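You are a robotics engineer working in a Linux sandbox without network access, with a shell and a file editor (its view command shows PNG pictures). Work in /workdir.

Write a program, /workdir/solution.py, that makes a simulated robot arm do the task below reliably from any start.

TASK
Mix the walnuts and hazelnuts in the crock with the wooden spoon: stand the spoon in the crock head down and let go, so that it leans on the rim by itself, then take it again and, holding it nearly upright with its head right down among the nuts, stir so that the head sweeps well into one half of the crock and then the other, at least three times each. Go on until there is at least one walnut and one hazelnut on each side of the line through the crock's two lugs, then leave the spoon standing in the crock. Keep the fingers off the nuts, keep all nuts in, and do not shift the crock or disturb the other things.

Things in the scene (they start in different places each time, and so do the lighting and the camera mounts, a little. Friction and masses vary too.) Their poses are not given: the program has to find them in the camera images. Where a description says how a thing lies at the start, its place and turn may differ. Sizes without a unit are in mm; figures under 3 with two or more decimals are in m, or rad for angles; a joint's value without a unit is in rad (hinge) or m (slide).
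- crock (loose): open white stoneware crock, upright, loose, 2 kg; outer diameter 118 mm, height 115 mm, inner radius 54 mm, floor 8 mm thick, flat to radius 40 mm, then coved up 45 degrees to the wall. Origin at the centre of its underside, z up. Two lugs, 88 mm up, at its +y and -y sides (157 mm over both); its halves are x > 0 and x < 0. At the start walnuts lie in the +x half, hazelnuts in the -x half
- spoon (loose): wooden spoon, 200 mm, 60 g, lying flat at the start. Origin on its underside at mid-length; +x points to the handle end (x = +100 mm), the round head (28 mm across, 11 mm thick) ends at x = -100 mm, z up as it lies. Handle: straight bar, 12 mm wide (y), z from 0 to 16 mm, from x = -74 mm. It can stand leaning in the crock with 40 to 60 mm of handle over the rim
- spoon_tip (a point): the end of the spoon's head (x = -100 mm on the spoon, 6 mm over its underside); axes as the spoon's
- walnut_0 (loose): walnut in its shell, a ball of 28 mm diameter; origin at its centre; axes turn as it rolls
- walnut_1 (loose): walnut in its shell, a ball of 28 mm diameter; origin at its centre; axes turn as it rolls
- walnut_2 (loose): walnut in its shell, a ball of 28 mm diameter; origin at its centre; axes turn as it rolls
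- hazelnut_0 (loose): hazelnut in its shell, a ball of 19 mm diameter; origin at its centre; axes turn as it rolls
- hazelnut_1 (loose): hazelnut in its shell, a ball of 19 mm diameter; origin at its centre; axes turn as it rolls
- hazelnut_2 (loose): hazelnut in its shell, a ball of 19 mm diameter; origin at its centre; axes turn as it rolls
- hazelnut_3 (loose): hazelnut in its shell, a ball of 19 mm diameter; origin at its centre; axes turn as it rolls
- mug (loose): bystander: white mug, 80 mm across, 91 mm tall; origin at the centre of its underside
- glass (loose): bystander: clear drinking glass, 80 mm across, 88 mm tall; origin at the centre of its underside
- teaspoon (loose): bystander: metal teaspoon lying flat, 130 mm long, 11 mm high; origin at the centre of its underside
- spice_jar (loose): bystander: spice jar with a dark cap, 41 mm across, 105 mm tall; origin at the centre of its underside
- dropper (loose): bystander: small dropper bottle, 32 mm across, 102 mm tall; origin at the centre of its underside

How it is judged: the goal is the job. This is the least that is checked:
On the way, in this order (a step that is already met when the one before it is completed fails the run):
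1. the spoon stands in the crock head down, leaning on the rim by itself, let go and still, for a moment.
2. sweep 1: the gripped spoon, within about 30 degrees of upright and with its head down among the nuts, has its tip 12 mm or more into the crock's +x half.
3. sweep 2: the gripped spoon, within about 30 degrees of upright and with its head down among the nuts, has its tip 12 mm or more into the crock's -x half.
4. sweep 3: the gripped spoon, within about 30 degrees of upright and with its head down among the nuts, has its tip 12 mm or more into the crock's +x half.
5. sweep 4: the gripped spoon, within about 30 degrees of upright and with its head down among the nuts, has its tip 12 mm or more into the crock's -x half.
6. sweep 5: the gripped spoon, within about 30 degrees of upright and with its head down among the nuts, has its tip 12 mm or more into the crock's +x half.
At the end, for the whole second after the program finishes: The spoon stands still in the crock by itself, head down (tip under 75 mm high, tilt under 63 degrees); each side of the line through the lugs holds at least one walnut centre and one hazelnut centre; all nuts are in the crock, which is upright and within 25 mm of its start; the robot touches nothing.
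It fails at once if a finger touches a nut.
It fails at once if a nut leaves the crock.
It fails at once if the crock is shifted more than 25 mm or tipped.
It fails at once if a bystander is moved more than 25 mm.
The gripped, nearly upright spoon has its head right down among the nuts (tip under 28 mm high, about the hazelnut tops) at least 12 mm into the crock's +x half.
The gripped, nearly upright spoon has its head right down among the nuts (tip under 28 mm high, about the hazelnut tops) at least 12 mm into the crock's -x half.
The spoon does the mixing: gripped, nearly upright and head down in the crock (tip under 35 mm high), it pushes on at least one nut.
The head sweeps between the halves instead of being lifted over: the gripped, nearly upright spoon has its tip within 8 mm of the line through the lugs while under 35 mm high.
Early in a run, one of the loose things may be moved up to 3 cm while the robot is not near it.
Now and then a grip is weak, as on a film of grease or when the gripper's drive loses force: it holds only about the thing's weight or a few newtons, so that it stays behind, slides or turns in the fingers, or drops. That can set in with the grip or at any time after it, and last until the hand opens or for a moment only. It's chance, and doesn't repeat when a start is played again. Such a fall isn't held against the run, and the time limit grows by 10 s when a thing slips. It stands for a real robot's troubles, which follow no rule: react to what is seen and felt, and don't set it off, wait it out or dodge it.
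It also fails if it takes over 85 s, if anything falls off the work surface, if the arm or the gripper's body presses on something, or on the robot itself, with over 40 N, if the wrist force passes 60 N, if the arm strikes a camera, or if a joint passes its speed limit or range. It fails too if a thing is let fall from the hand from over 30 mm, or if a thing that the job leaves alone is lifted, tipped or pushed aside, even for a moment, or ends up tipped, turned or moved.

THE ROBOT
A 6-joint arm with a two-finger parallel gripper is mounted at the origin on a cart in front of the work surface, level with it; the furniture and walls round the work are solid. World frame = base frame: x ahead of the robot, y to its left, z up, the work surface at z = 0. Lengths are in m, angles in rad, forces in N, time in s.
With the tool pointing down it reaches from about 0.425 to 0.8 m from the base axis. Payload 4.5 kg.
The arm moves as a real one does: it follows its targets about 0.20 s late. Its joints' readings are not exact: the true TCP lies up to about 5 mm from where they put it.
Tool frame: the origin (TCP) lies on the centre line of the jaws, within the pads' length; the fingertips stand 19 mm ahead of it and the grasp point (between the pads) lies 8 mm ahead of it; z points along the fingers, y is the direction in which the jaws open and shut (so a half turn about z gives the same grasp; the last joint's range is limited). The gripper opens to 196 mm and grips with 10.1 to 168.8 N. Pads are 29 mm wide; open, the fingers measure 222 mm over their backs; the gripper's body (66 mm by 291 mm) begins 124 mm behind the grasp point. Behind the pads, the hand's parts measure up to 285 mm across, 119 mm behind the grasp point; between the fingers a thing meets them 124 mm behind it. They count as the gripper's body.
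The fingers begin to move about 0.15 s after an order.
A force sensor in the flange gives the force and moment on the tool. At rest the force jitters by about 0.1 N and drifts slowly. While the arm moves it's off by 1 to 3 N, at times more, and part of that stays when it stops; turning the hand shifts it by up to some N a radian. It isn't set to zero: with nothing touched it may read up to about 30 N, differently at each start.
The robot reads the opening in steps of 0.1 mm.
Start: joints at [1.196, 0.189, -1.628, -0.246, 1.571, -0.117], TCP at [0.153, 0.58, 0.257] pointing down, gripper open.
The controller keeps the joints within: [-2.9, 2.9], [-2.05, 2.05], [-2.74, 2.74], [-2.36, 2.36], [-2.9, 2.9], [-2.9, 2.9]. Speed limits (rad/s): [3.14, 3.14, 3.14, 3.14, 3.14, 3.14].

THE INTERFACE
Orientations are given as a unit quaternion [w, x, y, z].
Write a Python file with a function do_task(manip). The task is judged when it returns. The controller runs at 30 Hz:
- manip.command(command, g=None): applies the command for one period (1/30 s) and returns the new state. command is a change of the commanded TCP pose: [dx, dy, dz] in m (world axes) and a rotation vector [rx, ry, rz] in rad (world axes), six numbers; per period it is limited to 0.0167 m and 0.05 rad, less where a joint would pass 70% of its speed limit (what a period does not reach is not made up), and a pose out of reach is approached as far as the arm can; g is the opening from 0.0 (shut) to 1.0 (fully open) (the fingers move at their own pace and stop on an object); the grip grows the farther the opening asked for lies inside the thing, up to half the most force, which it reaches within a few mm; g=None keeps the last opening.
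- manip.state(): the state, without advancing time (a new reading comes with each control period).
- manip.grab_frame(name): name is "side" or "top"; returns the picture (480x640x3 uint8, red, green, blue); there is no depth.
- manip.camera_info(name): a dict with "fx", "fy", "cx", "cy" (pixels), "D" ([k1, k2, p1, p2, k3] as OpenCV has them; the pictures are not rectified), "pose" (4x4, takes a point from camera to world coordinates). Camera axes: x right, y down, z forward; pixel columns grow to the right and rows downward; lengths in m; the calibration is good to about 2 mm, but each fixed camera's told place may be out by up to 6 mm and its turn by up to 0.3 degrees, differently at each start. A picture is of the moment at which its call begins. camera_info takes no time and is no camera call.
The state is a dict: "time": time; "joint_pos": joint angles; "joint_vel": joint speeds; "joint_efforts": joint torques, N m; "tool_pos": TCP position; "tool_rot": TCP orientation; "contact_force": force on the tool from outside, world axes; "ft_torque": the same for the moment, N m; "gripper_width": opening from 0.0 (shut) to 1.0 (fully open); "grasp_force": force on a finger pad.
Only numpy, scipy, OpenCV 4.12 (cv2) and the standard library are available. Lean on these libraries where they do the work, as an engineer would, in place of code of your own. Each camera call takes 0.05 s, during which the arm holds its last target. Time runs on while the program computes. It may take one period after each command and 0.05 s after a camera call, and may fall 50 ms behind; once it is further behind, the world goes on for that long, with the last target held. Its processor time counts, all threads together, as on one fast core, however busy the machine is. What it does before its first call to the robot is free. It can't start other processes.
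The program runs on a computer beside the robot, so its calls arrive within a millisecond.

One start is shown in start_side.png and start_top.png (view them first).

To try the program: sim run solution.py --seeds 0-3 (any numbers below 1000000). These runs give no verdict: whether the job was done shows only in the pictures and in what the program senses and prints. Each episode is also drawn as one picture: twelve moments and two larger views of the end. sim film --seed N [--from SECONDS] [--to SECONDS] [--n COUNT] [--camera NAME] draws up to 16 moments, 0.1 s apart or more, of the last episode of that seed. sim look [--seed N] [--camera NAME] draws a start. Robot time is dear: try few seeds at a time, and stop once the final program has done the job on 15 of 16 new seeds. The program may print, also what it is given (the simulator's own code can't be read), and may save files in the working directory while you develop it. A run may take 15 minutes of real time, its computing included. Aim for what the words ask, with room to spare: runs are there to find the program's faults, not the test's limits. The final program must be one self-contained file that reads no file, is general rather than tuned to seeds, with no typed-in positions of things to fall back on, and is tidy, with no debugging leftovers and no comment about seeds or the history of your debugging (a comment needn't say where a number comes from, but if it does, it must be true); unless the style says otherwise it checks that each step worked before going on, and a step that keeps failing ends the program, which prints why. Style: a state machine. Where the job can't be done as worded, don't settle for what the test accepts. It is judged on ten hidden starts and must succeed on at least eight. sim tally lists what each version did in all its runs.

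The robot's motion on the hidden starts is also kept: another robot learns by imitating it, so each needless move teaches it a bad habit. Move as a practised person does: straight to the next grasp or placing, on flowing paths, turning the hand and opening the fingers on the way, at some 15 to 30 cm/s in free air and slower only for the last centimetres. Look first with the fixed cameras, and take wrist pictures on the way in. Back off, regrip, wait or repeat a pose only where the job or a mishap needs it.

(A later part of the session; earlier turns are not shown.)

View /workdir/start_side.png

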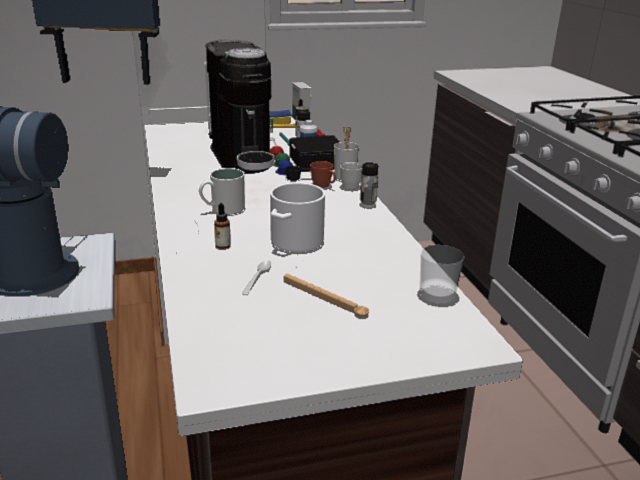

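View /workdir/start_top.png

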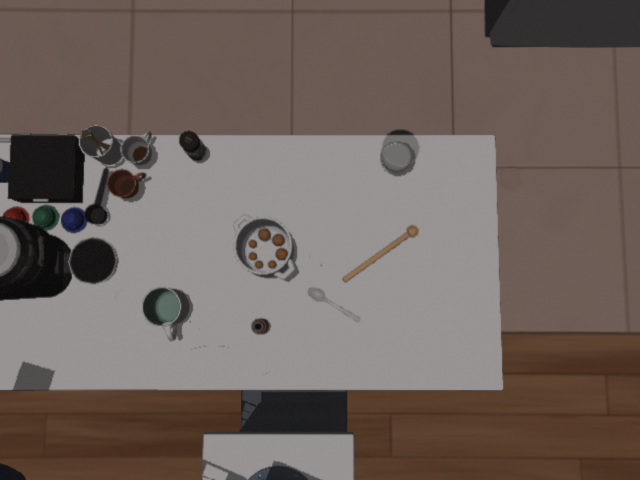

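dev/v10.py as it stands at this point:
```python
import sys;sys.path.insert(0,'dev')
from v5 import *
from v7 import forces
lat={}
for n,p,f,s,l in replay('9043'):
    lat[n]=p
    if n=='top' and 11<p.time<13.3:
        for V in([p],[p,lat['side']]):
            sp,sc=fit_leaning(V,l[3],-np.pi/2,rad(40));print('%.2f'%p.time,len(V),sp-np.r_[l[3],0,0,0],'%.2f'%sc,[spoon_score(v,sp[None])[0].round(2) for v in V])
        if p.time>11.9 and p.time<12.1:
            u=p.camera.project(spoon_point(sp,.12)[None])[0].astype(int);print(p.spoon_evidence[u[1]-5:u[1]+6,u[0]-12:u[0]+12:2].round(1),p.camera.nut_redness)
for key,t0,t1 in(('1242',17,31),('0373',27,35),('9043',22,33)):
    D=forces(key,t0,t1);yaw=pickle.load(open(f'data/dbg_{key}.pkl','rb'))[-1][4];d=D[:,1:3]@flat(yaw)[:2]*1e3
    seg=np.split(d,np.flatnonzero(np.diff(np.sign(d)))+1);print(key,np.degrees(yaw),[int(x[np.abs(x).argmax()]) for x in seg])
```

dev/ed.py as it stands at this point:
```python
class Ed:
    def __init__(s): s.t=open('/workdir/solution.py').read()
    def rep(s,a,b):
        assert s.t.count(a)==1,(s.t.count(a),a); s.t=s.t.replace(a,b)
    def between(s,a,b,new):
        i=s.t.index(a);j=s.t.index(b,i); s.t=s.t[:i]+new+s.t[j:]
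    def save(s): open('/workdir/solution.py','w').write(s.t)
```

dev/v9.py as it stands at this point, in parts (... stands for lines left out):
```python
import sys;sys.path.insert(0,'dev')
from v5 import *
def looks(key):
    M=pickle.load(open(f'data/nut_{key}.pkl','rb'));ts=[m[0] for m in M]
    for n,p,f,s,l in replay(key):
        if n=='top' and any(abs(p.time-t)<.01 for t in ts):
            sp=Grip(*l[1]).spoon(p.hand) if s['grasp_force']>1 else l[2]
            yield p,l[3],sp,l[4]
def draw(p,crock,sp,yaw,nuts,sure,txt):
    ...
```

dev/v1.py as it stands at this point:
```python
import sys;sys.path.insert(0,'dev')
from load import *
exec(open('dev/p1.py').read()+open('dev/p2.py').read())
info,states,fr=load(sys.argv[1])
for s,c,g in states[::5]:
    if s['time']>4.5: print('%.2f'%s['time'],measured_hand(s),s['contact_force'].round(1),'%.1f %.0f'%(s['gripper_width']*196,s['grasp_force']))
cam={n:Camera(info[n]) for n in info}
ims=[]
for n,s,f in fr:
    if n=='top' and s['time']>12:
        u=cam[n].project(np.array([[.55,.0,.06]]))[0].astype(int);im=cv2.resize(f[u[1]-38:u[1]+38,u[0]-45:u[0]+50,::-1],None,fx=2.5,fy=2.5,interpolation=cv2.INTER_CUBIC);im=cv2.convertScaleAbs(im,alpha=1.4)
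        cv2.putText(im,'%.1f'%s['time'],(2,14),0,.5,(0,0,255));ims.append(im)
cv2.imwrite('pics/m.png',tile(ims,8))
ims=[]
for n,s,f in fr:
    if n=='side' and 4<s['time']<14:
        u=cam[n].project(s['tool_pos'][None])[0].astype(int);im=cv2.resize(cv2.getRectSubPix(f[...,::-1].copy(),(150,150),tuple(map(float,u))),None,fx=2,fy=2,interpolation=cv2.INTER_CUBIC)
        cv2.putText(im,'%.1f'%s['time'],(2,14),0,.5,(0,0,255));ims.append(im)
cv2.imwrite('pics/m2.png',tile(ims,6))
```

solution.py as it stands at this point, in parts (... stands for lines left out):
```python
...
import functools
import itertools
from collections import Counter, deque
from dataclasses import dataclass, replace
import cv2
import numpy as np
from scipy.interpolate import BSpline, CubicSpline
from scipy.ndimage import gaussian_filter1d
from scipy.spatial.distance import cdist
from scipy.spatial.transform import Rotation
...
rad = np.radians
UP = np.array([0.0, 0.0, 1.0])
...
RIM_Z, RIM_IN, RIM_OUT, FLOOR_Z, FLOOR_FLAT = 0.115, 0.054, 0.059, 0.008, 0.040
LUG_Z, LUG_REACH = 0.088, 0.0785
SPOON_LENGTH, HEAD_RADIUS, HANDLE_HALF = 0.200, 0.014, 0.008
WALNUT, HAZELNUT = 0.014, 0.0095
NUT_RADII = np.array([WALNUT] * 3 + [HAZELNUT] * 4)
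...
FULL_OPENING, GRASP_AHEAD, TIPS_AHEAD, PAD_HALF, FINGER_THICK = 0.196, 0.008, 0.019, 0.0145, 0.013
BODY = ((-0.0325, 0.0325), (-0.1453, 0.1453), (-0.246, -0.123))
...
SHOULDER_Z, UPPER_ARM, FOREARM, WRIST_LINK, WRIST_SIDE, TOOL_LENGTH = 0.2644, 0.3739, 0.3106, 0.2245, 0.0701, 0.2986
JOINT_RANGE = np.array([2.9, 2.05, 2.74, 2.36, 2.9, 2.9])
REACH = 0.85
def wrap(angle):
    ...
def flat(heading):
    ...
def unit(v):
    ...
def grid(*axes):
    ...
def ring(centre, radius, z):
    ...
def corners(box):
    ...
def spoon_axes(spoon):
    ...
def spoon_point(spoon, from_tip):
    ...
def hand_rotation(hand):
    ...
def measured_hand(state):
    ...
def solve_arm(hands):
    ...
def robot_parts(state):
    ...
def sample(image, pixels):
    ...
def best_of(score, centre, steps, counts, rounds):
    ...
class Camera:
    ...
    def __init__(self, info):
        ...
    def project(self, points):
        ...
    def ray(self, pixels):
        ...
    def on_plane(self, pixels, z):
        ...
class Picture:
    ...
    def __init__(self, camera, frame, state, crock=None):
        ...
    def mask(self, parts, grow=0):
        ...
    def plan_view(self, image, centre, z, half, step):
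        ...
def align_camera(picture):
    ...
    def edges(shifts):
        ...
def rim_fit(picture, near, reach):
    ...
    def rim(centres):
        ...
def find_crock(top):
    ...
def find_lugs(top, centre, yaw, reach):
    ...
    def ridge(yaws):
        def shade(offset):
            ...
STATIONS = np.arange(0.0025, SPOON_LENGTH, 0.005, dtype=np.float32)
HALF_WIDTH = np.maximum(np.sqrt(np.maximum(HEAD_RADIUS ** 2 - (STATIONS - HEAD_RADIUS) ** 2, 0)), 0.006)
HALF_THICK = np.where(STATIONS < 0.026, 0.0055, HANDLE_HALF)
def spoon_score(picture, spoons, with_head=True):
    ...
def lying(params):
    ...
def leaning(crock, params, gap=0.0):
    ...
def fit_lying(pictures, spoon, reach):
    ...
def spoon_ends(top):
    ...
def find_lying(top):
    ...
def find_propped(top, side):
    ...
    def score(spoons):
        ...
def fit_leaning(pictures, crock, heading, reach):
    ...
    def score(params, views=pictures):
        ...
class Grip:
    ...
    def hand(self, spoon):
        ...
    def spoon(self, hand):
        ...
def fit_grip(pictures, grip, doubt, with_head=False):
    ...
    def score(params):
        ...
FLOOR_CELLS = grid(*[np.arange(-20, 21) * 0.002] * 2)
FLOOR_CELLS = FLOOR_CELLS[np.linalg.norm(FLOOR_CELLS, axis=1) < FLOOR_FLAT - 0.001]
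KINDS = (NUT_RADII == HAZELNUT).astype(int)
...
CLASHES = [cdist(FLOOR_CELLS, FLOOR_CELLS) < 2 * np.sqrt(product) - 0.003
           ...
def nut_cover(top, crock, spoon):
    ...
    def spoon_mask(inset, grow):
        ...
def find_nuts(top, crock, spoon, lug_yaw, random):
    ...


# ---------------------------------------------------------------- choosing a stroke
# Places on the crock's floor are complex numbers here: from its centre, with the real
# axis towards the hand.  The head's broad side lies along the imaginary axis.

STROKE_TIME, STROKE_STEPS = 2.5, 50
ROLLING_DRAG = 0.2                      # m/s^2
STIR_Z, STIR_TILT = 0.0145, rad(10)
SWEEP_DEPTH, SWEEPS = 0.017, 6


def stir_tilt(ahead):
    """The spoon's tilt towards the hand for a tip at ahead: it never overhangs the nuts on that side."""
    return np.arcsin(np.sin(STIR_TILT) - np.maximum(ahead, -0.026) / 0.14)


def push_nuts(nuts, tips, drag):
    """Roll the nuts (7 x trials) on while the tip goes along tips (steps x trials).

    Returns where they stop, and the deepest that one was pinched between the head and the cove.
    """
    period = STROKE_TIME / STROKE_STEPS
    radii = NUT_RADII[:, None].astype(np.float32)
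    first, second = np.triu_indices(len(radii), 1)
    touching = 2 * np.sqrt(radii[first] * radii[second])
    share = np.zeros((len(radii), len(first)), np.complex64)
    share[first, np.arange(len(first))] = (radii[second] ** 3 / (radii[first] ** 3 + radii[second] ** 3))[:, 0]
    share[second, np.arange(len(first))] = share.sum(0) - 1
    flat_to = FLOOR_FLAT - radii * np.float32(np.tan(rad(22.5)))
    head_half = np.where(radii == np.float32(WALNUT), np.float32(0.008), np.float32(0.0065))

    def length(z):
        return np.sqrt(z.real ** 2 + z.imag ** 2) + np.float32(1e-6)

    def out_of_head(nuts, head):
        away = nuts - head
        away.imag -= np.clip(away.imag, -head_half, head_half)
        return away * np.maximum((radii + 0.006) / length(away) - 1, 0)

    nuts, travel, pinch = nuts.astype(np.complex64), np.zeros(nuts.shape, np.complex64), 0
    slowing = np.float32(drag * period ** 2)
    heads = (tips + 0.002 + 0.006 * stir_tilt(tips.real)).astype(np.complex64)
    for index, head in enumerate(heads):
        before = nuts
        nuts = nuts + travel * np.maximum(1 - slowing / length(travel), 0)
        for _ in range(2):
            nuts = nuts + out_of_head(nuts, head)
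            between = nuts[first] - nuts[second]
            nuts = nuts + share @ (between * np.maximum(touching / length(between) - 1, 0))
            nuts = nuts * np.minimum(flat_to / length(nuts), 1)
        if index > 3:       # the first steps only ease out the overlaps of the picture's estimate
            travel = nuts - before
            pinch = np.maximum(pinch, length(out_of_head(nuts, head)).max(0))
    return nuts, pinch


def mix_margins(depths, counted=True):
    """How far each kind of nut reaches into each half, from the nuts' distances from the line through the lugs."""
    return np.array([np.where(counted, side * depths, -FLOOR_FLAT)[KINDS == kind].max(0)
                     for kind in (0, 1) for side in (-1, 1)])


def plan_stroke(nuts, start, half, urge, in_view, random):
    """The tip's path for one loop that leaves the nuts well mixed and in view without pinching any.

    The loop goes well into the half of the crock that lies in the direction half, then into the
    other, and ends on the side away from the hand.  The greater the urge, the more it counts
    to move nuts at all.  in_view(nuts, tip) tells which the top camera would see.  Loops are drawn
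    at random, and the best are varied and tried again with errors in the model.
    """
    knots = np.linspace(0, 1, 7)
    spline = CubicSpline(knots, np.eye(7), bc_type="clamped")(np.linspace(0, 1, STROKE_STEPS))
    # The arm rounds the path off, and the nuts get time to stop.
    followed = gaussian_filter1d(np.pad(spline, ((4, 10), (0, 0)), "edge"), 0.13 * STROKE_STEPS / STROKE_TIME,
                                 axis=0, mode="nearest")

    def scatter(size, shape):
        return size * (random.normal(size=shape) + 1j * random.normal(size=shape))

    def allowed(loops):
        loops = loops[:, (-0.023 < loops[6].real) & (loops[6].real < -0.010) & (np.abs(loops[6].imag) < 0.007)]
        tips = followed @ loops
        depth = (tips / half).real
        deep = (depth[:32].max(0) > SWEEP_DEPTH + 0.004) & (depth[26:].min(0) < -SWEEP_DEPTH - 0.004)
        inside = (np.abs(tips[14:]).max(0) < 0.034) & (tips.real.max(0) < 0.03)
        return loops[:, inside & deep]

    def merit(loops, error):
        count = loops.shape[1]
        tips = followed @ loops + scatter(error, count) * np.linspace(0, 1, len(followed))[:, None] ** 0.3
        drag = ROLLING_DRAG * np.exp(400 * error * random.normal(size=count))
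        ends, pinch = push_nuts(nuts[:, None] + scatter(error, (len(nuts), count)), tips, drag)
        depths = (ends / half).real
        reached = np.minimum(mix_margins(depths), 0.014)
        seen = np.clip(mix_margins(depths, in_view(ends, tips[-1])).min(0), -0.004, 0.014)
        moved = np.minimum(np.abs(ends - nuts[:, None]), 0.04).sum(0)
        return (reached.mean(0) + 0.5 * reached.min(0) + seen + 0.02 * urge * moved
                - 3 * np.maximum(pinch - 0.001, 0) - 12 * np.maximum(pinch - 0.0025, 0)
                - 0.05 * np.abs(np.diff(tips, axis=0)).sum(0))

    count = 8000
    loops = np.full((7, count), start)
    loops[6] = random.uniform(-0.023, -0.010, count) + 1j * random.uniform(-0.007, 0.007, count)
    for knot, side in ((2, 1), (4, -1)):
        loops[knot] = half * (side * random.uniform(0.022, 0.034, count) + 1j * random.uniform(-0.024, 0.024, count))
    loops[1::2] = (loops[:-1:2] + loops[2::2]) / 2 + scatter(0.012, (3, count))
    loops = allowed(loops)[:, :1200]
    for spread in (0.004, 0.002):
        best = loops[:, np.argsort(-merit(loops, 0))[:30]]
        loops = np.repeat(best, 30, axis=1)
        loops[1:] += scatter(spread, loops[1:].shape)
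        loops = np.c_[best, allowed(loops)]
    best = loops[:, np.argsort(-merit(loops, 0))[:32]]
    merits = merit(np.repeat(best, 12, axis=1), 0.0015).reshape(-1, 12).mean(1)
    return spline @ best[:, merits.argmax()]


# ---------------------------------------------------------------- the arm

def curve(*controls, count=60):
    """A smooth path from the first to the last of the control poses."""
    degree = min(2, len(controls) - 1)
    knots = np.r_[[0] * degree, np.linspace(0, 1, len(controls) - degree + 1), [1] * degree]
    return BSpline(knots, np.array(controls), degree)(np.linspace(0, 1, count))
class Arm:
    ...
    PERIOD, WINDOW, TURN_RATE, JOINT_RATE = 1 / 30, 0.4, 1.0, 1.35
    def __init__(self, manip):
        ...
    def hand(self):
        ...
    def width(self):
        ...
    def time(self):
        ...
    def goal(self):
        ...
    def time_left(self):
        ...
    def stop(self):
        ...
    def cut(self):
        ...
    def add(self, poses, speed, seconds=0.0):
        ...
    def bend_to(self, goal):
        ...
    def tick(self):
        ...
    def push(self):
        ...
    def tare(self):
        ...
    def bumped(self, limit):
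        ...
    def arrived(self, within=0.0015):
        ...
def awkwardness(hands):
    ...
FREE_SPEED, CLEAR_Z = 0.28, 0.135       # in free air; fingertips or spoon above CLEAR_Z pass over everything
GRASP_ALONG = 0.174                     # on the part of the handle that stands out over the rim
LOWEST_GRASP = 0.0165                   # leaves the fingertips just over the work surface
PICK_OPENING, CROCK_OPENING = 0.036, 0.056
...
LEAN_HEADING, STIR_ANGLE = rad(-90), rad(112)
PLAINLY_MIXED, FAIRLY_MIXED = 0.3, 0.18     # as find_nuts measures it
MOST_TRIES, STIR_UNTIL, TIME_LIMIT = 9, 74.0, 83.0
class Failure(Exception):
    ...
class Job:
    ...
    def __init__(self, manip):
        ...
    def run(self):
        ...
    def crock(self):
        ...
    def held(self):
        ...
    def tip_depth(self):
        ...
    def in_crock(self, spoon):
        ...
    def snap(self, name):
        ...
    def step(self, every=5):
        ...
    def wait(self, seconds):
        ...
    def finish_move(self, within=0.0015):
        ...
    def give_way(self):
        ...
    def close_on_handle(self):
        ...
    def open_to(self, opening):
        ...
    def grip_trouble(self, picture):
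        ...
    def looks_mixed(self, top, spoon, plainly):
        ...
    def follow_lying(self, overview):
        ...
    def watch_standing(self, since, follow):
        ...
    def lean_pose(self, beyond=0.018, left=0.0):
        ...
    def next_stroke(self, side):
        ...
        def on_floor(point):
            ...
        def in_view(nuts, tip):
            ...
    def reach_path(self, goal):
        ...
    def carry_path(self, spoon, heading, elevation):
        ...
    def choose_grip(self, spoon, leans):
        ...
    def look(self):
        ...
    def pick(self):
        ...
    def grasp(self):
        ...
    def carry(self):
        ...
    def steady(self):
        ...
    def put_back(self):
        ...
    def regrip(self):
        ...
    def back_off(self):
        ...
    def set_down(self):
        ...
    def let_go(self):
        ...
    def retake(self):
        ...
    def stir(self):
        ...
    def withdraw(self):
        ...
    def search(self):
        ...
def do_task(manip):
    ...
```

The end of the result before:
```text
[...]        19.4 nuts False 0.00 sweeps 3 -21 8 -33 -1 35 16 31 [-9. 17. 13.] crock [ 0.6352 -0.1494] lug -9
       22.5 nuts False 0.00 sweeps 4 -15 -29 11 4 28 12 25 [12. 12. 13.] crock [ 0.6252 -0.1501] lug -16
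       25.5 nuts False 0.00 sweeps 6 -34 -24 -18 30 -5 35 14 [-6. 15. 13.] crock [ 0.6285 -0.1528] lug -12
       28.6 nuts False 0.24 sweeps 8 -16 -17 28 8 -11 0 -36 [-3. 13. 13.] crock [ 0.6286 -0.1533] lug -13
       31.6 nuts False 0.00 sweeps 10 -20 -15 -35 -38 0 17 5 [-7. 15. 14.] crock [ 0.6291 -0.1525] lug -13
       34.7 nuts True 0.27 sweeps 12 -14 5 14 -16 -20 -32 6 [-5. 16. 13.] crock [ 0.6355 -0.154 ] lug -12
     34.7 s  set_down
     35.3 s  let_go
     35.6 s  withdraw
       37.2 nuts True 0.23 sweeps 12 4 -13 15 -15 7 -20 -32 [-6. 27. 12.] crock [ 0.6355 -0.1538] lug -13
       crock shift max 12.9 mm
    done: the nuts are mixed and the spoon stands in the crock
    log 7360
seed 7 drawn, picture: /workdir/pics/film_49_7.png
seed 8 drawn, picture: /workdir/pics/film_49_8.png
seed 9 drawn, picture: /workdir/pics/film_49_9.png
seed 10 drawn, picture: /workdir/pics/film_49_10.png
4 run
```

```bash
cd /workdir && cat > dev/v10.py <<'E'
import sys;sys.path.insert(0,'dev')
from v9 import *
turn=np.exp(1j*LEAN_HEADING)
ims=[]
for arg in sys.argv[1:]:
    key,k=arg.split(':');k=int(k)
    M=pickle.load(open(f'data/nut_{key}.pkl','rb'));t0,n0,_,yaw,c0=M[k];t1=M[k+1][0]
    info,states,fr=load(key);ts=np.array([s[0]['time'] for s in states]);row=[]
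    for n,p,f,s,l in replay(key):
        if n=='top' and (abs(p.time-t0)<.01 or t1-2.75<p.time<t1+.01):
            crock=l[3];g=Grip(*l[1]);sp=g.spoon(p.hand)
            tt=np.arange(t1-3.,p.time,.05)
            if len(tt)>2 and p.time>t0+.01:
                tips=np.array([complex(*(g.spoon(measured_hand(states[np.abs(ts-t).argmin()][0]))[:2]-crock))/turn for t in tt])
                e,pin=push_nuts((n0@[1,1j]/turn)[:,None],tips[:,None],.2);e=e[:,0]*turn;e=np.c_[e.real,e.imag]
            else:e,pin=n0,[0]
            v=draw(p,crock,sp,yaw,e,[1]*7,'%s %.1f p%.0f'%(key,p.time,1e3*np.ravel(pin)[0]))
            q=(sp[:2]-crock)/.0004+150;cv2.line(v,(int(q[1]),int(q[0]-35)),(int(q[1]),int(q[0]+35)),(0,255,0),2)
            row.append(cv2.resize(v,(240,240),interpolation=cv2.INTER_AREA))
    ims+=(row+[row[0]*0]*8)[:8]
cv2.imwrite('pics/m2.png',tile(ims,8))
E
python3 dev/v10.py 9959:0 9959:1 9959:3 7360:0 7360:1 7360:2
```

View /workdir/pics/m2.png

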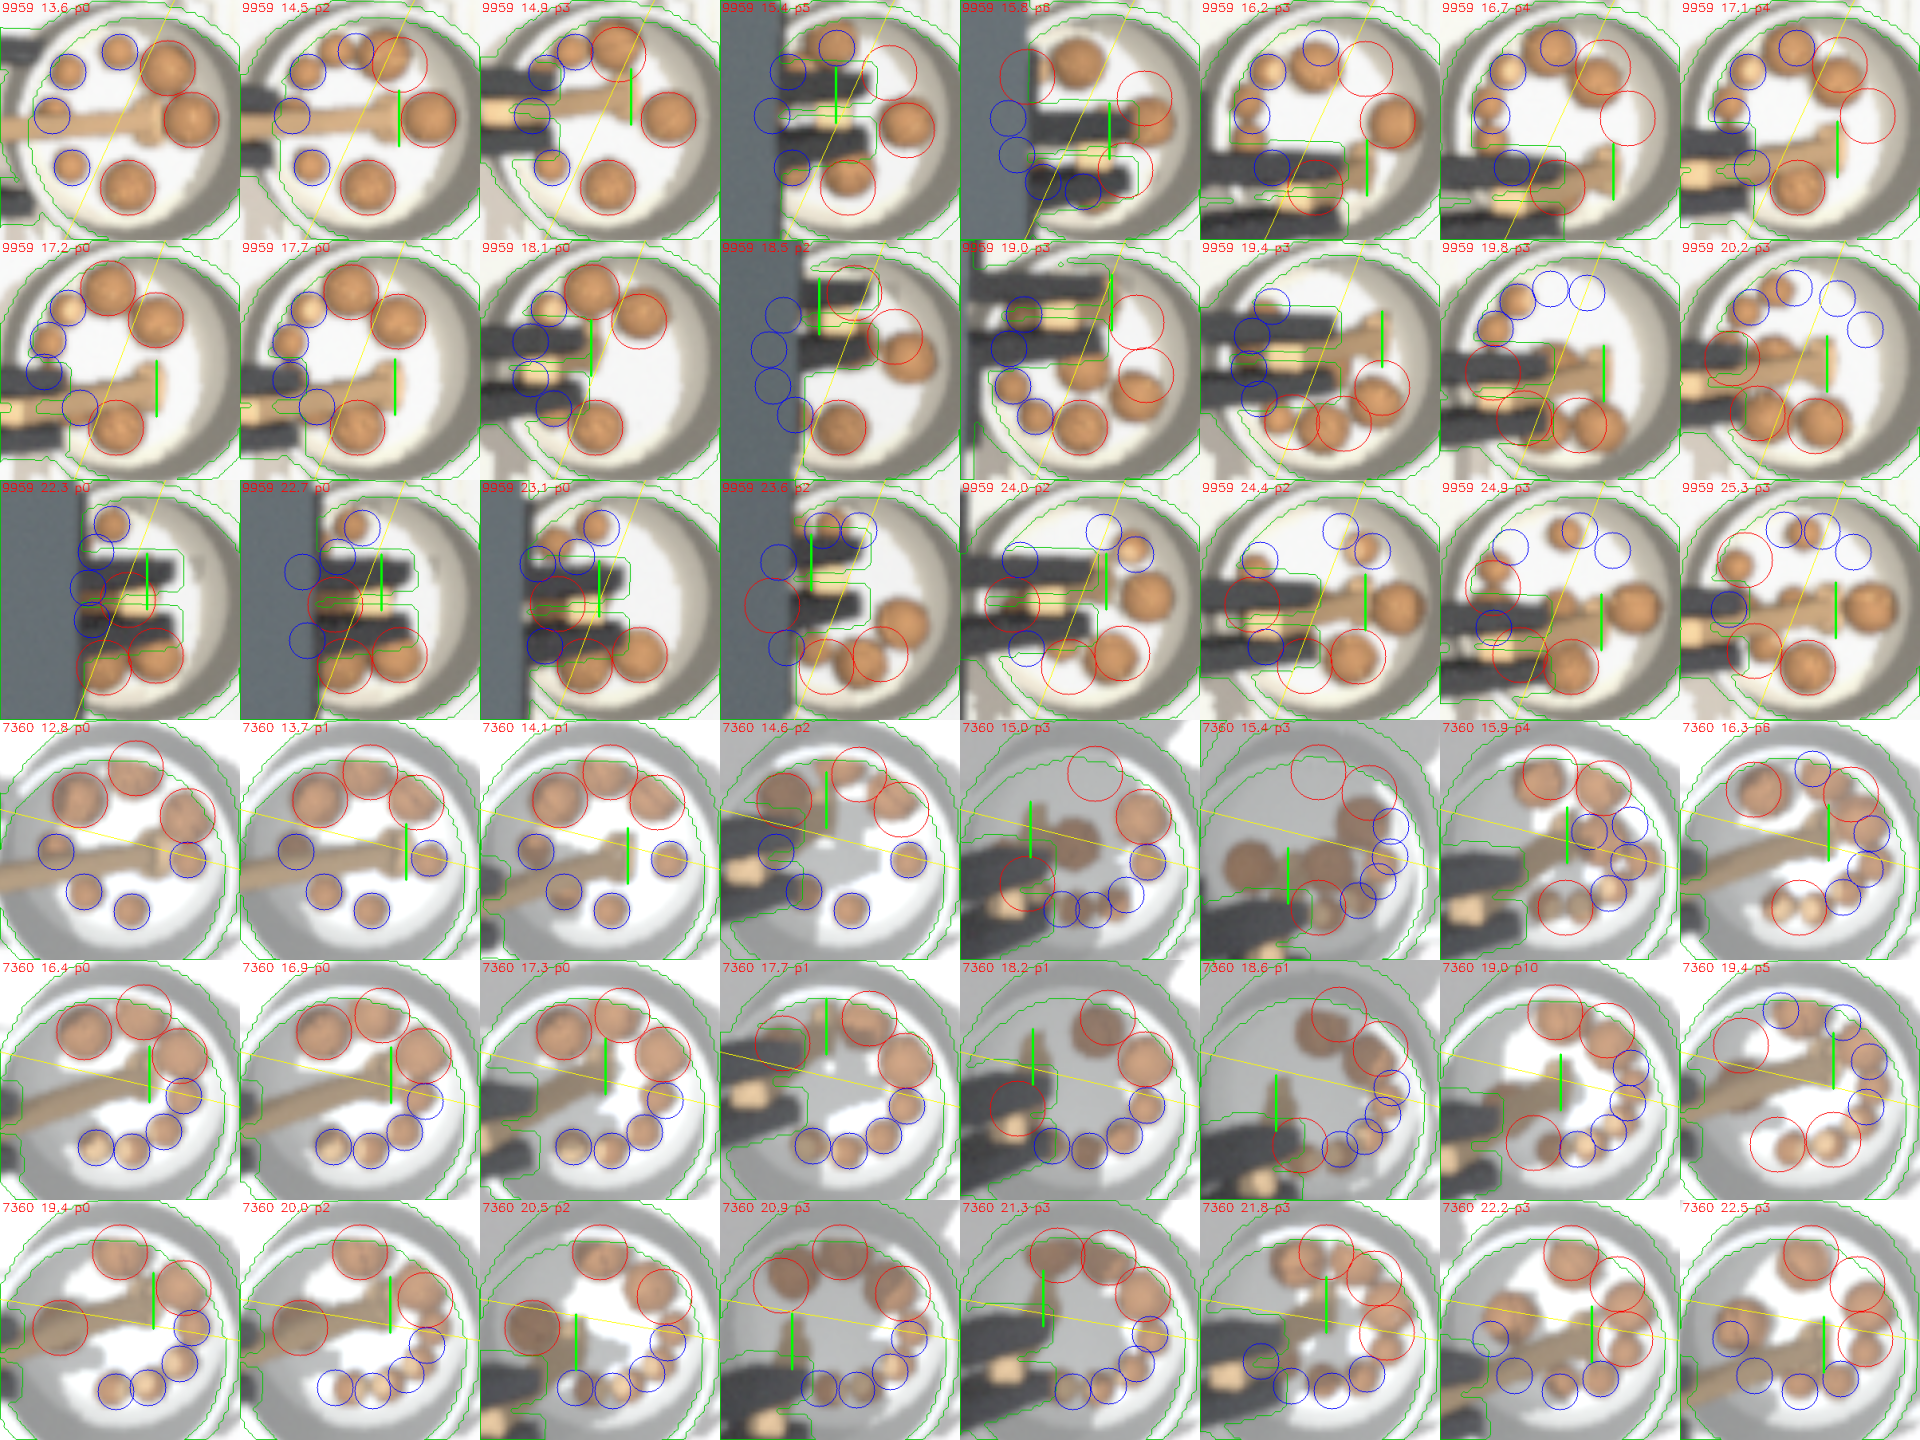

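```bash
cd /workdir && cat > dev/t6.py <<'E'
import sys;sys.path.insert(0,'dev')
from v9 import *
import os
turn=np.exp(1j*LEAN_HEADING);D=[]
for key in sys.argv[1:]:
    M=pickle.load(open(f'data/nut_{key}.pkl','rb'))
    info,states,fr=load(key);ts=np.array([s[0]['time'] for s in states]);H=np.array([measured_hand(s[0]) for s in states])
    R=[(p.time,l,nut_cover(p,l[3],Grip(*l[1]).spoon(p.hand)),p.mask(p.parts)[p.mouth>0].mean()) for n,p,f,s,l in replay(key) if n=='top' and p.time>M[0][0]-.1]
    for m0,m1 in zip(M,M[1:]):
        t0,t1=m0[0],m1[0]
        rr=[r for r in R if t1-2.4<r[0]<t1+.01]
        if not 2.8<t1-t0<4.6 or not rr or rr[-1][0]<t1-.3 or [r for r in R if r[0]<t0+.01][-1][3]>.25: continue
        g=Grip(*rr[-1][1][1]);tt=t1+np.arange(-60,1)*.05
        C=np.array([r[1][3] for r in R]);Tc=[r[0] for r in R]
        sp=np.array([g.spoon(np.array([np.interp(t,ts,c) for c in H.T])) for t in tt])
        tips=(sp[:,:2]-np.array([np.interp(tt,Tc,c) for c in C.T]).T)@[1,1j]/turn
        maps=[]
        for r in rr:
            im=np.full((2,41,41),np.nan,np.float32);ij=np.round(FLOOR_CELLS/.002).astype(int)+20;im[:,ij[:,0],ij[:,1]]=r[2];maps.append((np.abs(tt-r[0]).argmin(),np.nan_to_num(im)))
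        D.append((key,t0,m0[1]@[1,1j]/turn,tips,np.pi/2-sp[:,4],maps,np.linalg.norm(m1[4]-m0[4])))
old=pickle.load(open('data/cal.pkl','rb')) if os.path.exists('data/cal.pkl') else []
pickle.dump(old+D,open('data/cal.pkl','wb'));print(len(D))
E
rm -f data/cal.pkl; python3 dev/t6.py 8350 9959 7256 7360
cat > dev/t7.py <<'E'
import numpy as np,pickle,sys
np.set_printoptions(precision=3,suppress=True,linewidth=190)
D=pickle.load(open('data/cal.pkl','rb'));turn=np.exp(-1j*np.pi/2)
radii=np.array([.014]*3+[.0095]*4)[:,None];K=np.array([0]*3+[1]*4)
first,second=np.triu_indices(7,1);touching=2*np.sqrt(radii[first]*radii[second])
N=24;rng=np.random.default_rng(0);sc=lambda s,n:s*(rng.normal(size=n)+1j*rng.normal(size=n))
n0=np.repeat(np.array([d[2] for d in D]).T,N,1);n0=n0+sc(.0008,n0.shape)
tips=np.repeat(np.array([d[3] for d in D]).T,N,1);tips=tips+sc(.0008,tips.shape[1]);tilt=np.repeat(np.array([d[4] for d in D]).T,N,1)
def sim(drag=.2,rest=0,thick=.006,off=.002,hw=.008,hh=.0065,cove=0,mass=3,fr=0,cf=0,visc=0,its=2,keep=1,ringdrag=0,pop=0):
    share=np.zeros((7,21),complex);share[first,np.arange(21)]=(radii[second]**mass/(radii[first]**mass+radii[second]**mass))[:,0];share[second,np.arange(21)]=share.sum(0)-1
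    flat=.04-radii*.414+cove;half=np.where(radii>.01,hw,hh);L=lambda z:np.abs(z)+1e-6
    def out(n,h):
        a=n-h;a.imag-=np.clip(a.imag,-half,half);return a*np.maximum((radii+thick)/L(a)-1,0)
    n=n0.copy();tr=n*0;heads=tips+off+.006*tilt;T=[];pin=0
    for i,h in enumerate(heads):
        b=n;n=n+keep*tr*np.maximum(1-visc*.05-drag*.0025/L(tr),0);free=n
        for _ in range(its):
            s=n;o=out(n,h)
            if fr: u=o/L(o);sl=((h-heads[max(i-1,0)]-(n-b))/(u+1e-9)).imag;o=o+1j*u*np.clip(.3*sl,-fr*L(o),fr*L(o))
            n=n+o;bt=n[first]-n[second];n=n+share@(bt*np.maximum(touching/L(bt)-1,0))
            u=n/L(n);e=np.maximum(L(n)-flat,0);n=n-u*(e+1j*np.clip(((n-s)/u).imag,-cf*e,cf*e))
        if i>3:
            old=tr;tr=n-b;at=e>0
            tr=np.where(at,u*(1j*(tr/u).imag*(1-ringdrag)-rest*np.maximum((old/u).real,0)-pop*np.abs((tr/u).imag)),tr) if rest or pop or ringdrag else tr
            pin=np.maximum(pin,L(out(n,h)).max(0))
        T.append(n)
    S=[]
    for j,d in enumerate(D):
        s=[]
        for i,m in d[5]:
            z=T[i][:,j*N:(j+1)*N]*turn;s.append(m[K[:,None],np.round(z.real/.002).astype(int)+20,np.round(z.imag/.002).astype(int)+20].sum(0).mean())
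        S.append(np.mean(s))
    return np.mean(S),np.corrcoef(np.minimum(pin.reshape(-1,N).mean(1),.01),[d[6] for d in D])[0,1]
print('best possible ~',np.mean([np.mean([3*m[0].max()*.7+4*m[1].max()*.6 for i,m in d[5]]) for d in D]),'still',sim(thick=-.02))
P=dict(drag=.2,rest=0,thick=.006,off=.002,hw=.008,hh=.0065,cove=0,mass=3,fr=0,cf=0,visc=0,its=2,ringdrag=0,pop=0)
G=dict(drag=[.02,.05,.1,.2,.4,1],rest=[0,.3,.6,.9],thick=[.004,.005,.006,.007,.008],off=[-.002,0,.002,.004],hw=[.005,.007,.008,.01],hh=[.003,.005,.0065,.008],cove=[-.002,-.001,0,.001],mass=[0,1.5,3],fr=[0,.3,.8],cf=[0,.15,.3,.6],visc=[0,1,3,6],its=[2,4],ringdrag=[0,.15,.4],pop=[0,.1,.25,.5])
for r in range(2):
  for k,vs in G.items():
    s=np.array([sim(**{**P,k:v}) for v in vs]);P[k]=vs[s[:,0].argmax()];print(k,vs,s[:,0],s[:,1])
print(P)
E
python3 dev/t7.py
```

```text
26
best possible ~ 5.8250175 still (np.float32(1.3390315), np.float64(2.3744163539807954e-17))
drag [0.02, 0.05, 0.1, 0.2, 0.4, 1] [1.721 1.967 2.202 2.484 2.538 2.451] [0.126 0.229 0.243 0.37  0.312 0.201]
rest [0, 0.3, 0.6, 0.9] [2.538 2.531 2.529 2.525] [0.312 0.319 0.318 0.312]
thick [0.004, 0.005, 0.006, 0.007, 0.008] [2.39  2.473 2.538 2.591 2.607] [0.212 0.26  0.312 0.282 0.271]
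off [-0.002, 0, 0.002, 0.004] [2.494 2.645 2.607 2.414] [0.378 0.265 0.271 0.344]
hw [0.005, 0.007, 0.008, 0.01] [2.571 2.631 2.645 2.639] [0.293 0.233 0.265 0.339]
hh [0.003, 0.005, 0.0065, 0.008] [2.574 2.611 2.645 2.652] [0.254 0.247 0.265 0.264]
cove [-0.002, -0.001, 0, 0.001] [2.422 2.597 2.652 2.539] [0.383 0.35  0.264 0.236]
mass [0, 1.5, 3] [2.69  2.708 2.652] [0.374 0.309 0.264]
fr [0, 0.3, 0.8] [2.708 2.721 2.698] [0.309 0.239 0.219]
cf [0, 0.15, 0.3, 0.6] [2.721 2.626 2.489 2.18 ] [0.239 0.382 0.437 0.313]
visc [0, 1, 3, 6] [2.721 2.709 2.669 2.608] [0.239 0.243 0.27  0.306]
its [2, 4] [2.721 2.491] [0.239 0.313]
ringdrag [0, 0.15, 0.4] [2.721 2.677 2.604] [0.239 0.267 0.296]
pop [0, 0.1, 0.25, 0.5] [2.721 2.7   2.671 2.614] [0.239 0.223 0.244 0.275]
drag [0.02, 0.05, 0.1, 0.2, 0.4, 1] [1.529 1.777 2.098 2.488 2.721 2.582] [0.267 0.142 0.292 0.324 0.239 0.3  ]
rest [0, 0.3, 0.6, 0.9] [2.721 2.71  2.713 2.705] [0.239 0.23  0.233 0.23 ]
thick [0.004, 0.005, 0.006, 0.007, 0.008] [2.418 2.498 2.563 2.652 2.721] [0.523 0.471 0.382 0.291 0.239]
off [-0.002, 0, 0.002, 0.004] [2.576 2.721 2.658 2.478] [0.483 0.239 0.318 0.284]
hw [0.005, 0.007, 0.008, 0.01] [2.653 2.71  2.721 2.673] [0.291 0.235 0.239 0.285]
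hh [0.003, 0.005, 0.0065, 0.008] [2.617 2.701 2.725 2.721] [0.257 0.261 0.258 0.239]
cove [-0.002, -0.001, 0, 0.001] [2.426 2.655 2.725 2.592] [0.36  0.285 0.258 0.304]
mass [0, 1.5, 3] [2.698 2.725 2.663] [0.348 0.258 0.25 ]
fr [0, 0.3, 0.8] [2.694 2.725 2.704] [0.312 0.258 0.236]
cf [0, 0.15, 0.3, 0.6] [2.725 2.631 2.487 2.184] [0.258 0.408 0.445 0.297]
visc [0, 1, 3, 6] [2.725 2.73  2.685 2.633] [0.258 0.267 0.301 0.333]
its [2, 4] [2.73  2.586] [0.267 0.292]
ringdrag [0, 0.15, 0.4] [2.73  2.668 2.613] [0.267 0.3   0.333]
pop [0, 0.1, 0.25, 0.5] [2.73  2.732 2.731 2.704] [0.267 0.263 0.259 0.277]
{'drag': 0.4, 'rest': 0, 'thick': 0.008, 'off': 0, 'hw': 0.008, 'hh': 0.0065, 'cove': 0, 'mass': 1.5, 'fr': 0.3, 'cf': 0, 'visc': 1, 'its': 2, 'ringdrag': 0, 'pop': 0.1}
```

```bash
cd /workdir && cat > dev/e7.py <<'E'
from ed import Ed
e=Ed()
e.rep("ROLLING_DRAG = 0.2 ","ROLLING_DRAG = 0.35")
e.between("def push_nuts(","def mix_margins",'''def push_nuts(nuts, tips, drag):
    """Roll the nuts (7 x trials) on while the tip goes along tips (steps x trials).

    Returns where they stop, and the deepest that one was pinched between the head and the cove.
    """
    radii = NUT_RADII[:, None].astype(np.float32)
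    first, second = np.triu_indices(len(radii), 1)
    touching = 2 * np.sqrt(radii[first] * radii[second])
    share = np.zeros((len(radii), len(first)), np.complex64)
    share[first, np.arange(len(first))] = (radii[second] ** 2 / (radii[first] ** 2 + radii[second] ** 2))[:, 0]
    share[second, np.arange(len(first))] = share.sum(0) - 1
    flat_to = FLOOR_FLAT - radii * np.float32(np.tan(rad(22.5)))
    head_half = np.float32([0.008, 0.006])[KINDS, None]     # straight part of the head's section at the nut's height

    def length(z):
        return np.sqrt(z.real ** 2 + z.imag ** 2) + np.float32(1e-6)

    def out_of_head(nuts, head):
        away = nuts - head
        away.imag -= np.clip(away.imag, -head_half, head_half)
        return away * np.maximum((radii + 0.0075) / length(away) - 1, 0)

    nuts, travel, pinch = nuts.astype(np.complex64), np.zeros(nuts.shape, np.complex64), 0
    slowing = np.float32(drag * (STROKE_TIME / STROKE_STEPS) ** 2)
    for index, head in enumerate((tips + 0.001).astype(np.complex64)):
        before = nuts
        nuts = nuts + travel * np.maximum(1 - slowing / length(travel), 0)
        for _ in range(2):
            nuts = nuts + out_of_head(nuts, head)
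            between = nuts[first] - nuts[second]
            nuts = nuts + share @ (between * np.maximum(touching / length(between) - 1, 0))
            nuts = nuts * np.minimum(flat_to / length(nuts), 1)
        if index > 2:       # the first steps only ease out the overlaps of the picture's estimate
            travel = nuts - before
            pinch = np.maximum(pinch, length(out_of_head(nuts, head)).max(0))
    return nuts, pinch


''')
e.between("    knots = np.linspace(0, 1, 7)","# ---------------------------------------------------------------- the arm",'''    spline = CubicSpline(np.linspace(0, 1, 7), np.eye(7), bc_type="clamped")(np.linspace(0, 1, STROKE_STEPS))
    # The arm rounds the path off, and the nuts get time to stop.
    followed = gaussian_filter1d(np.pad(spline, ((3, 5), (0, 0)), "edge"), 0.13 * STROKE_STEPS / STROKE_TIME,
                                 axis=0, mode="nearest")

    def scatter(size, shape):
        return size * (random.normal(size=shape) + 1j * random.normal(size=shape))

    def allowed(loops):
        loops = loops[:, (-0.023 < loops[6].real) & (loops[6].real < -0.010) & (np.abs(loops[6].imag) < 0.007)]
        tips = followed @ loops
        depth = (tips / half).real
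        deep = np.minimum(np.maximum.accumulate(depth), -depth).max(0) > SWEEP_DEPTH + DM
        inside = (np.abs(tips[len(tips) // 4:]).max(0) < 0.034) & (tips.real.max(0) < 0.03)
        return loops[:, inside & deep]

    def merit(loops, trials):
        loops = np.repeat(loops, trials, axis=1)
        count = loops.shape[1]
        tips = followed @ loops + scatter(ER, count) * np.linspace(0, 1, len(followed))[:, None] ** 0.3
        drag = ROLLING_DRAG * np.exp(0.6 * random.normal(size=count))
        ends, pinch = push_nuts(nuts[:, None] + scatter(ER, (len(nuts), count)), tips, drag)
        # Once let go, the head may slide on as far as the cove.
        after, _ = push_nuts(ends, np.linspace(tips[-1], -0.033, 8), 1.0)
        reached = np.minimum(mix_margins((np.c_[ends, after] / half).real).reshape(4, 2, -1), 0.014).mean(1)
        seen = np.clip(mix_margins((ends / half).real, in_view(ends, tips[-1])).min(0), -0.004, 0.014)
        moved = np.minimum(np.abs(ends - nuts[:, None]), 0.04).sum(0)
        merits = (reached.mean(0) + 0.5 * reached.min(0) + seen + 0.02 * urge * moved
                  - 3 * np.maximum(pinch - 0.001, 0) - PW * np.maximum(pinch - 0.0025, 0)
                  - 0.05 * np.abs(np.diff(tips, axis=0)).sum(0))
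        return merits.reshape(-1, trials).mean(1)

    count = 8000
    loops = np.full((7, count), start)
    loops[6] = random.uniform(-0.023, -0.010, count) + 1j * random.uniform(-0.007, 0.007, count)
    for knot, side in ((2, 1), (4, -1)):
        loops[knot] = half * (side * random.uniform(0.02, 0.034, count) + 1j * random.uniform(-0.024, 0.024, count))
    loops[1::2] = (loops[:-1:2] + loops[2::2]) / 2 + scatter(0.012, (3, count))
    loops = allowed(loops)[:, :1500]
    for trials, keep, children, spread in SCH:
        loops = loops[:, np.argsort(-merit(loops, trials))[:keep]]
        varied = np.repeat(loops, children, axis=1)
        varied[1:] += scatter(spread, varied[1:].shape)
        loops = np.c_[loops, allowed(varied)]
    return spline @ loops[:, 0]

DM=.003;ER=.0015;PW=12;SCH=((1,200,0,0),(5,25,20,.004),(2,100,0,0),(6,15,20,.002),(3,40,0,0),(20,1,0,0))

''')
e.rep("SWEEP_DEPTH, SWEEPS = 0.017","SWEEP_DEPTH, SWEEPS = 0.016")
e.save()
E
cd dev; python3 e7.py; cd ..; cat > dev/t2.py <<'E'
import sys
exec(open('solution.py').read())
import time
np.set_printoptions(precision=1,suppress=True,linewidth=170)
NT=60
for a in sys.argv[1:]: exec(a)
radii=NUT_RADII;first,second=np.triu_indices(7,1);touching=2*np.sqrt(radii[first]*radii[second])
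share=np.zeros((7,21),complex);share[first,np.arange(21)]=(radii[second]**2/(radii[first]**2+radii[second]**2));share[second,np.arange(21)]=share.sum(0)-1
def truth(n,heads,drag,thick,cf,pop):
    flat=.04-radii*.414;half=np.where(radii>.01,.008,.006);L=lambda z:np.abs(z)+1e-6;tr=n*0;sh=0j
    def out(n,h):
        a=n-h;a.imag-=np.clip(a.imag,-half,half);return a*np.maximum((radii+thick)/L(a)-1,0)
    for i,h in enumerate(heads):
        h=h-sh;b=n;n=n+tr*np.maximum(1-drag*.0025/L(tr),0)
        for _ in range(2):
            s=n;n=n+out(n,h);bt=n[first]-n[second];n=n+share@(bt*np.maximum(touching/L(bt)-1,0))
            u=n/L(n);e=np.maximum(L(n)-flat,0);n=n-u*(e+1j*np.clip(((n-s)/u).imag,-cf*e,cf*e))
        old=tr;tr=n-b;tr=np.where(e>0,u*(1j*(tr/u).imag-.6*np.maximum((old/u).real,0)-pop*np.abs((tr/u).imag)),tr)
        o=out(n,h);o=o[L(o).argmax()];sh+=o*max(1-.003/L(o),0)
    return n,sh
out=[];P=[];T=[]
for trial in range(NT):
    rng=np.random.default_rng(trial);sc=lambda s,n:s*(rng.normal(size=n)+1j*rng.normal(size=n))
    par=np.exp(rng.uniform(np.log(.12),np.log(.5))),rng.uniform(.006,.008),rng.uniform(0,.3),rng.uniform(0,.4);bias=.001+sc(.0013,1)
    yaw=rng.uniform(0,6.28);half=np.exp(1j*yaw)
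    nuts=half*np.exp(1j*(rad([-55,0,55,115,158,202,245])+rng.normal(size=7)*.05))*np.array([.032]*3+[.033]*4);tip=-.02+0j
    nuts=push_nuts(nuts[:,None],np.linspace(0,tip,30)[:,None],.3)[0][:,0];side=np.sign((tip/half).real)
    mouth=sc(.006,1)[0];iv=lambda n,t:((np.abs((n-t).imag)>.011)|((n-t).real<0))&(np.abs(n-mouth)<.05);urge=1;sh=[0]
    for k in range(15):
        t=time.time();path=plan_stroke(nuts+sc(1,7)*np.where(iv(nuts,tip),.001,.004),tip,-side*half,urge,iv,rng);T.append(time.time()-t)
        tt=np.linspace(0,1,int(STROKE_TIME/.05));path=np.interp(tt,np.linspace(0,1,len(path)),path)
        f=gaussian_filter1d(np.pad(path,(4,10),'edge'),2.6,mode='nearest')+bias+sc(.0007,1)
        nuts,s=truth(nuts,f,*par);tip=path[-1]-s;sh.append(sh[-1]+s)
        mixed=mix_margins((nuts/half).real,iv(nuts,tip)).min()>.006
        urge=0 if mixed else urge+1
        if mixed and k>=2:break
    out.append(k+1);P.append(1e3*np.abs(sh).max())
print(sys.argv[1:],'loops',np.bincount(out)[3:],'mean %.2f'%np.mean(out),'shift mean %.1f p90 %.1f max %.1f'%(np.mean(P),np.percentile(P,90),max(P)),'t %.3f'%np.mean(T))
E
export OMP_NUM_THREADS=1 OPENBLAS_NUM_THREADS=1; echo 'ER=.0015 ER=.0025 ER=.0004 STROKE_TIME=3.5 PW=4 PW=30 STROKE_TIME=3.5;ER=.002;PW=25 DM=.001' | tr ' ' '\n' | xargs -P4 -n1 python3 dev/t2.py
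```

```text
['ER=.0004'] loops [48  7  2  1  1  0  1] mean 3.40 shift mean 7.3 p90 14.0 max 79.4 t 0.129
['ER=.0015'] loops [47  9  2  0  1  0  0  1] mean 3.40 shift mean 8.6 p90 26.3 max 53.4 t 0.130
['ER=.0025'] loops [52  3  1  0  2  0  0  1  0  0  0  1] mean 3.52 shift mean 7.6 p90 18.4 max 60.0 t 0.129
['STROKE_TIME=3.5'] loops [49  1  3  4  1  0  1  0  1] mean 3.62 shift mean 7.1 p90 16.7 max 56.2 t 0.128
['PW=4'] loops [55  1  2  0  0  0  1  1] mean 3.30 shift mean 9.0 p90 16.2 max 91.2 t 0.124
['DM=.001'] loops [52  4  0  1  1  0  0  0  0  1  0  0  1] mean 3.53 shift mean 8.3 p90 11.6 max 190.3 t 0.125
['PW=30'] loops [40  6  4  4  2  0  1  0  2  1] mean 4.08 shift mean 5.8 p90 13.8 max 53.9 t 0.124
['STROKE_TIME=3.5;ER=.002;PW=25'] loops [28 12  8  2  0  0  5  1  2  0  0  0  2] mean 4.85 shift mean 4.7 p90 13.7 max 30.5 t 0.122
```

```bash
cd /workdir && cat >> dev/t2.py <<'E'
if 'V' in globals():
    for r in sorted(ROW):print('%3.0f cf %.2f thick %.1f'%r[:3],r[3],r[4])
E
sed -i 's/^    out.append(k+1);/    ROW.append((np.degrees(np.arcsin(abs(half.imag))),par[2],par[1]*1e3,np.round(bias*1e3,1),np.abs(np.diff(np.array(sh)))*1e3));out.append(k+1);/; s/^out=\[\]/ROW=[];out=[]/' dev/t2.py; OMP_NUM_THREADS=1 python3 dev/t2.py V=1
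```

```text
['V=1'] loops [47  9  2  0  1  0  0  1] mean 3.40 shift mean 8.6 p90 26.3 max 53.4 t 0.127
  2 cf 0.23 thick 7.8 [0.4-1.3j] [ 3.8  3.9  2.1  1.7  0.5  9.4  7.4  3.2  3.5 26.3]
  2 cf 0.04 thick 7.7 [-0.2-0.8j] [1.5 0.  1.1]
  3 cf 0.06 thick 6.0 [1.+1.2j] [0.4 0.  0. ]
  4 cf 0.04 thick 6.6 [2.1-0.2j] [1.7 0.  0. ]
  4 cf 0.04 thick 7.5 [-0.7+1.4j] [8.3 5.7 0.6]
  7 cf 0.02 thick 7.3 [2.2+0.7j] [4.1 0.  0. ]
  8 cf 0.24 thick 6.5 [0.4-0.3j] [2.5 0.  0. ]
  9 cf 0.28 thick 7.4 [-0.3-1.3j] [11.9  9.1  7.1  6.9  6.   9.   4.6]
 12 cf 0.11 thick 7.1 [0.2-2.4j] [1.5 0.5 0. ]
 13 cf 0.27 thick 6.8 [2.5+0.2j] [3.  3.  4.9]
 17 cf 0.28 thick 6.9 [2.9+0.j] [13.3  1.7  6.6 10.9  1.3]
 18 cf 0.20 thick 6.1 [2.+0.3j] [0.6 0.9 0. ]
 22 cf 0.10 thick 8.0 [-2.-0.2j] [3.2 0.1 0.3]
 23 cf 0.16 thick 7.7 [3.2-0.2j] [0.9 0.  0. ]
 25 cf 0.18 thick 7.0 [0.6-0.7j] [0.  8.4 0. ]
 26 cf 0.25 thick 6.9 [1.2+0.5j] [5.3 2.6 1.8]
 28 cf 0.21 thick 7.2 [0.9-1.j] [12.9 10.  13.1  3.   3.3]
 32 cf 0.15 thick 7.2 [1.2-1.3j] [2.  0.  1.3]
 33 cf 0.15 thick 7.6 [2.5+0.1j] [16.5  2.6  2.8  0.9]
 36 cf 0.04 thick 6.9 [1.5-0.6j] [0. 0. 0.]
 37 cf 0.16 thick 7.1 [1.4+0.9j] [ 3.8 17.2  1.8  1.9]
 38 cf 0.29 thick 6.0 [1.5+1.9j] [14.6  5.5 25.7  1.7]
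 38 cf 0.01 thick 6.5 [0.3+0.5j] [1.6 0.  0. ]
 38 cf 0.16 thick 7.0 [1.1-0.3j] [1.4 0.  0.9]
 40 cf 0.17 thick 6.3 [-1.5+0.j] [5.5 8.3 0.1]
 41 cf 0.24 thick 7.7 [2.7+0.5j] [9.8 2.5 0.  0.3]
 43 cf 0.07 thick 7.7 [1.8-0.3j] [3.8 1.9 1.2 3.3]
 45 cf 0.23 thick 7.8 [1.4+1.2j] [9.5 4.2 0. ]
 45 cf 0.03 thick 6.9 [3.4-0.5j] [1.  0.  0.  0.2]
 45 cf 0.17 thick 6.8 [0.6-0.3j] [0. 0. 0.]
 46 cf 0.08 thick 6.2 [-0.5-1.9j] [4.4 1.3 0. ]
 48 cf 0.02 thick 6.5 [2.7-0.6j] [1.7 0.  0. ]
 50 cf 0.18 thick 6.6 [2.5-0.6j] [5.3 2.7 7.1 2.4]
 52 cf 0.08 thick 7.4 [3.6+1.2j] [7.2 0.  0. ]
 54 cf 0.03 thick 6.4 [2.9-2.1j] [0.  0.7 0. ]
 54 cf 0.04 thick 7.1 [-0.5+0.4j] [0. 0. 0.]
 59 cf 0.12 thick 6.5 [2.1+0.8j] [0.  0.  2.2]
 60 cf 0.22 thick 6.5 [1.4+1.1j] [1.9 0.  0. ]
 60 cf 0.02 thick 7.0 [0.3+1.7j] [3.6 0.  0. ]
 61 cf 0.06 thick 7.9 [3.1-1.6j] [4.6 0.8 0.3]
 62 cf 0.04 thick 7.9 [2.2+0.6j] [0. 0. 0.]
 63 cf 0.03 thick 6.9 [0.6+3.1j] [2.7 0.  0. ]
 63 cf 0.11 thick 6.7 [-0.6-0.2j] [4.6 0.  0. ]
 65 cf 0.10 thick 7.4 [-0.5+0.7j] [1.5 0.  0. ]
 68 cf 0.24 thick 6.6 [3.3+1.5j] [6.3 0.  0. ]
 68 cf 0.25 thick 6.4 [0.7+0.2j] [13.4 10.6  9.6  4.7]
 70 cf 0.08 thick 6.6 [0.6-1.4j] [8.7 0.  0. ]
 70 cf 0.07 thick 7.8 [0.-0.3j] [4.1 2.9 2. ]
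 71 cf 0.29 thick 7.0 [-1.1-0.j] [5.2 0.9 0.2 0. ]
 72 cf 0.14 thick 7.5 [-0.8-1.j] [3.2 0.  0.1]
 73 cf 0.04 thick 7.3 [1.6-2.8j] [2.  0.  2.1]
 73 cf 0.07 thick 7.7 [-0.6+0.1j] [5.6 0.7 0. ]
 74 cf 0.23 thick 7.1 [0.8+0.3j] [1. 0. 0.]
 79 cf 0.10 thick 7.6 [1.5-0.7j] [8.4 1.3 0. ]
 79 cf 0.08 thick 7.9 [1.9-1.9j] [4.1 0.3 1. ]
 81 cf 0.12 thick 7.2 [1.2+0.1j] [0.4 0.  0. ]
 86 cf 0.21 thick 6.7 [0.5+1.6j] [1.1 0.  0. ]
 86 cf 0.26 thick 6.9 [-1.5-1.7j] [8.1 2.8 0.1]
 88 cf 0.27 thick 7.1 [-1.+1.3j] [15.8  9.9  0.7]
 89 cf 0.01 thick 6.1 [-1.6+1.3j] [1. 0. 0.]
```

```bash
cd /workdir && cat > dev/e8.py <<'E'
from ed import Ed
e=Ed()
e.rep("def push_nuts(nuts, tips, drag):","def push_nuts(nuts, tips, drag, friction=0):")
e.rep('''            nuts = nuts * np.minimum(flat_to / length(nuts), 1)
''','''            outward, into_cove = nuts / length(nuts), np.maximum(length(nuts) - flat_to, 0)
            slide, grab = ((nuts - settled) * outward.conj()).imag, friction * into_cove
            nuts = nuts - outward * (into_cove + 1j * np.clip(slide, -grab, grab))
''')
e.rep('''            nuts = nuts + out_of_head(nuts, head)
''','''            settled, nuts = nuts, nuts + out_of_head(nuts, head)
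''')
e.rep("count)), tips, drag)","count)), tips, drag, np.float32(random.uniform(*CF, count)))")
e.rep("DM=.003;","CF=(.1,.3);PT=.0025;DM=.003;")
e.rep("pinch - 0.0025","pinch - PT")
e.save()
E
cd dev; python3 e8.py; cd ..; export OMP_NUM_THREADS=1 OPENBLAS_NUM_THREADS=1; echo 'PW=12 PW=4 PW=4;CF=(.2,.4) PW=8;PT=.004 PW=4;STROKE_TIME=3.2 PW=4;DM=.001 PW=8;PT=.004;CF=(.2,.5) PW=8;PT=.004;CF=(0,.4)' | tr ' ' '\n' | xargs -P4 -n1 python3 dev/t2.py
```

```text
['PW=4'] loops [56  4] mean 3.07 shift mean 6.4 p90 13.8 max 28.9 t 0.155
['PW=8;PT=.004'] loops [50  3  3  2  0  0  1  1] mean 3.47 shift mean 5.2 p90 12.4 max 42.2 t 0.157
['PW=4;CF=(.2,.4)'] loops [46  4  2  3  1  1  0  1  0  0  0  1  1] mean 3.93 shift mean 7.0 p90 12.9 max 33.1 t 0.155
['PW=12'] loops [25  8  4  3  4  3  1  5  1  2  1  1  2] mean 5.80 shift mean 3.5 p90 7.5 max 23.6 t 0.157
['PW=4;STROKE_TIME=3.2'] loops [51  6  0  0  1  0  1  0  0  1] mean 3.42 shift mean 7.7 p90 16.1 max 32.4 t 0.160
['PW=4;DM=.001'] loops [58  0  2] mean 3.07 shift mean 6.0 p90 15.3 max 32.0 t 0.163
['PW=8;PT=.004;CF=(0,.4)'] loops [52  2  1  0  3  0  0  1  0  0  0  0  1] mean 3.58 shift mean 5.9 p90 14.2 max 39.6 t 0.158
['PW=8;PT=.004;CF=(.2,.5)'] loops [25  6  2  3  1  5  0  3  0  2  0  1 12] mean 7.03 shift mean 3.7 p90 8.0 max 24.7 t 0.161
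```

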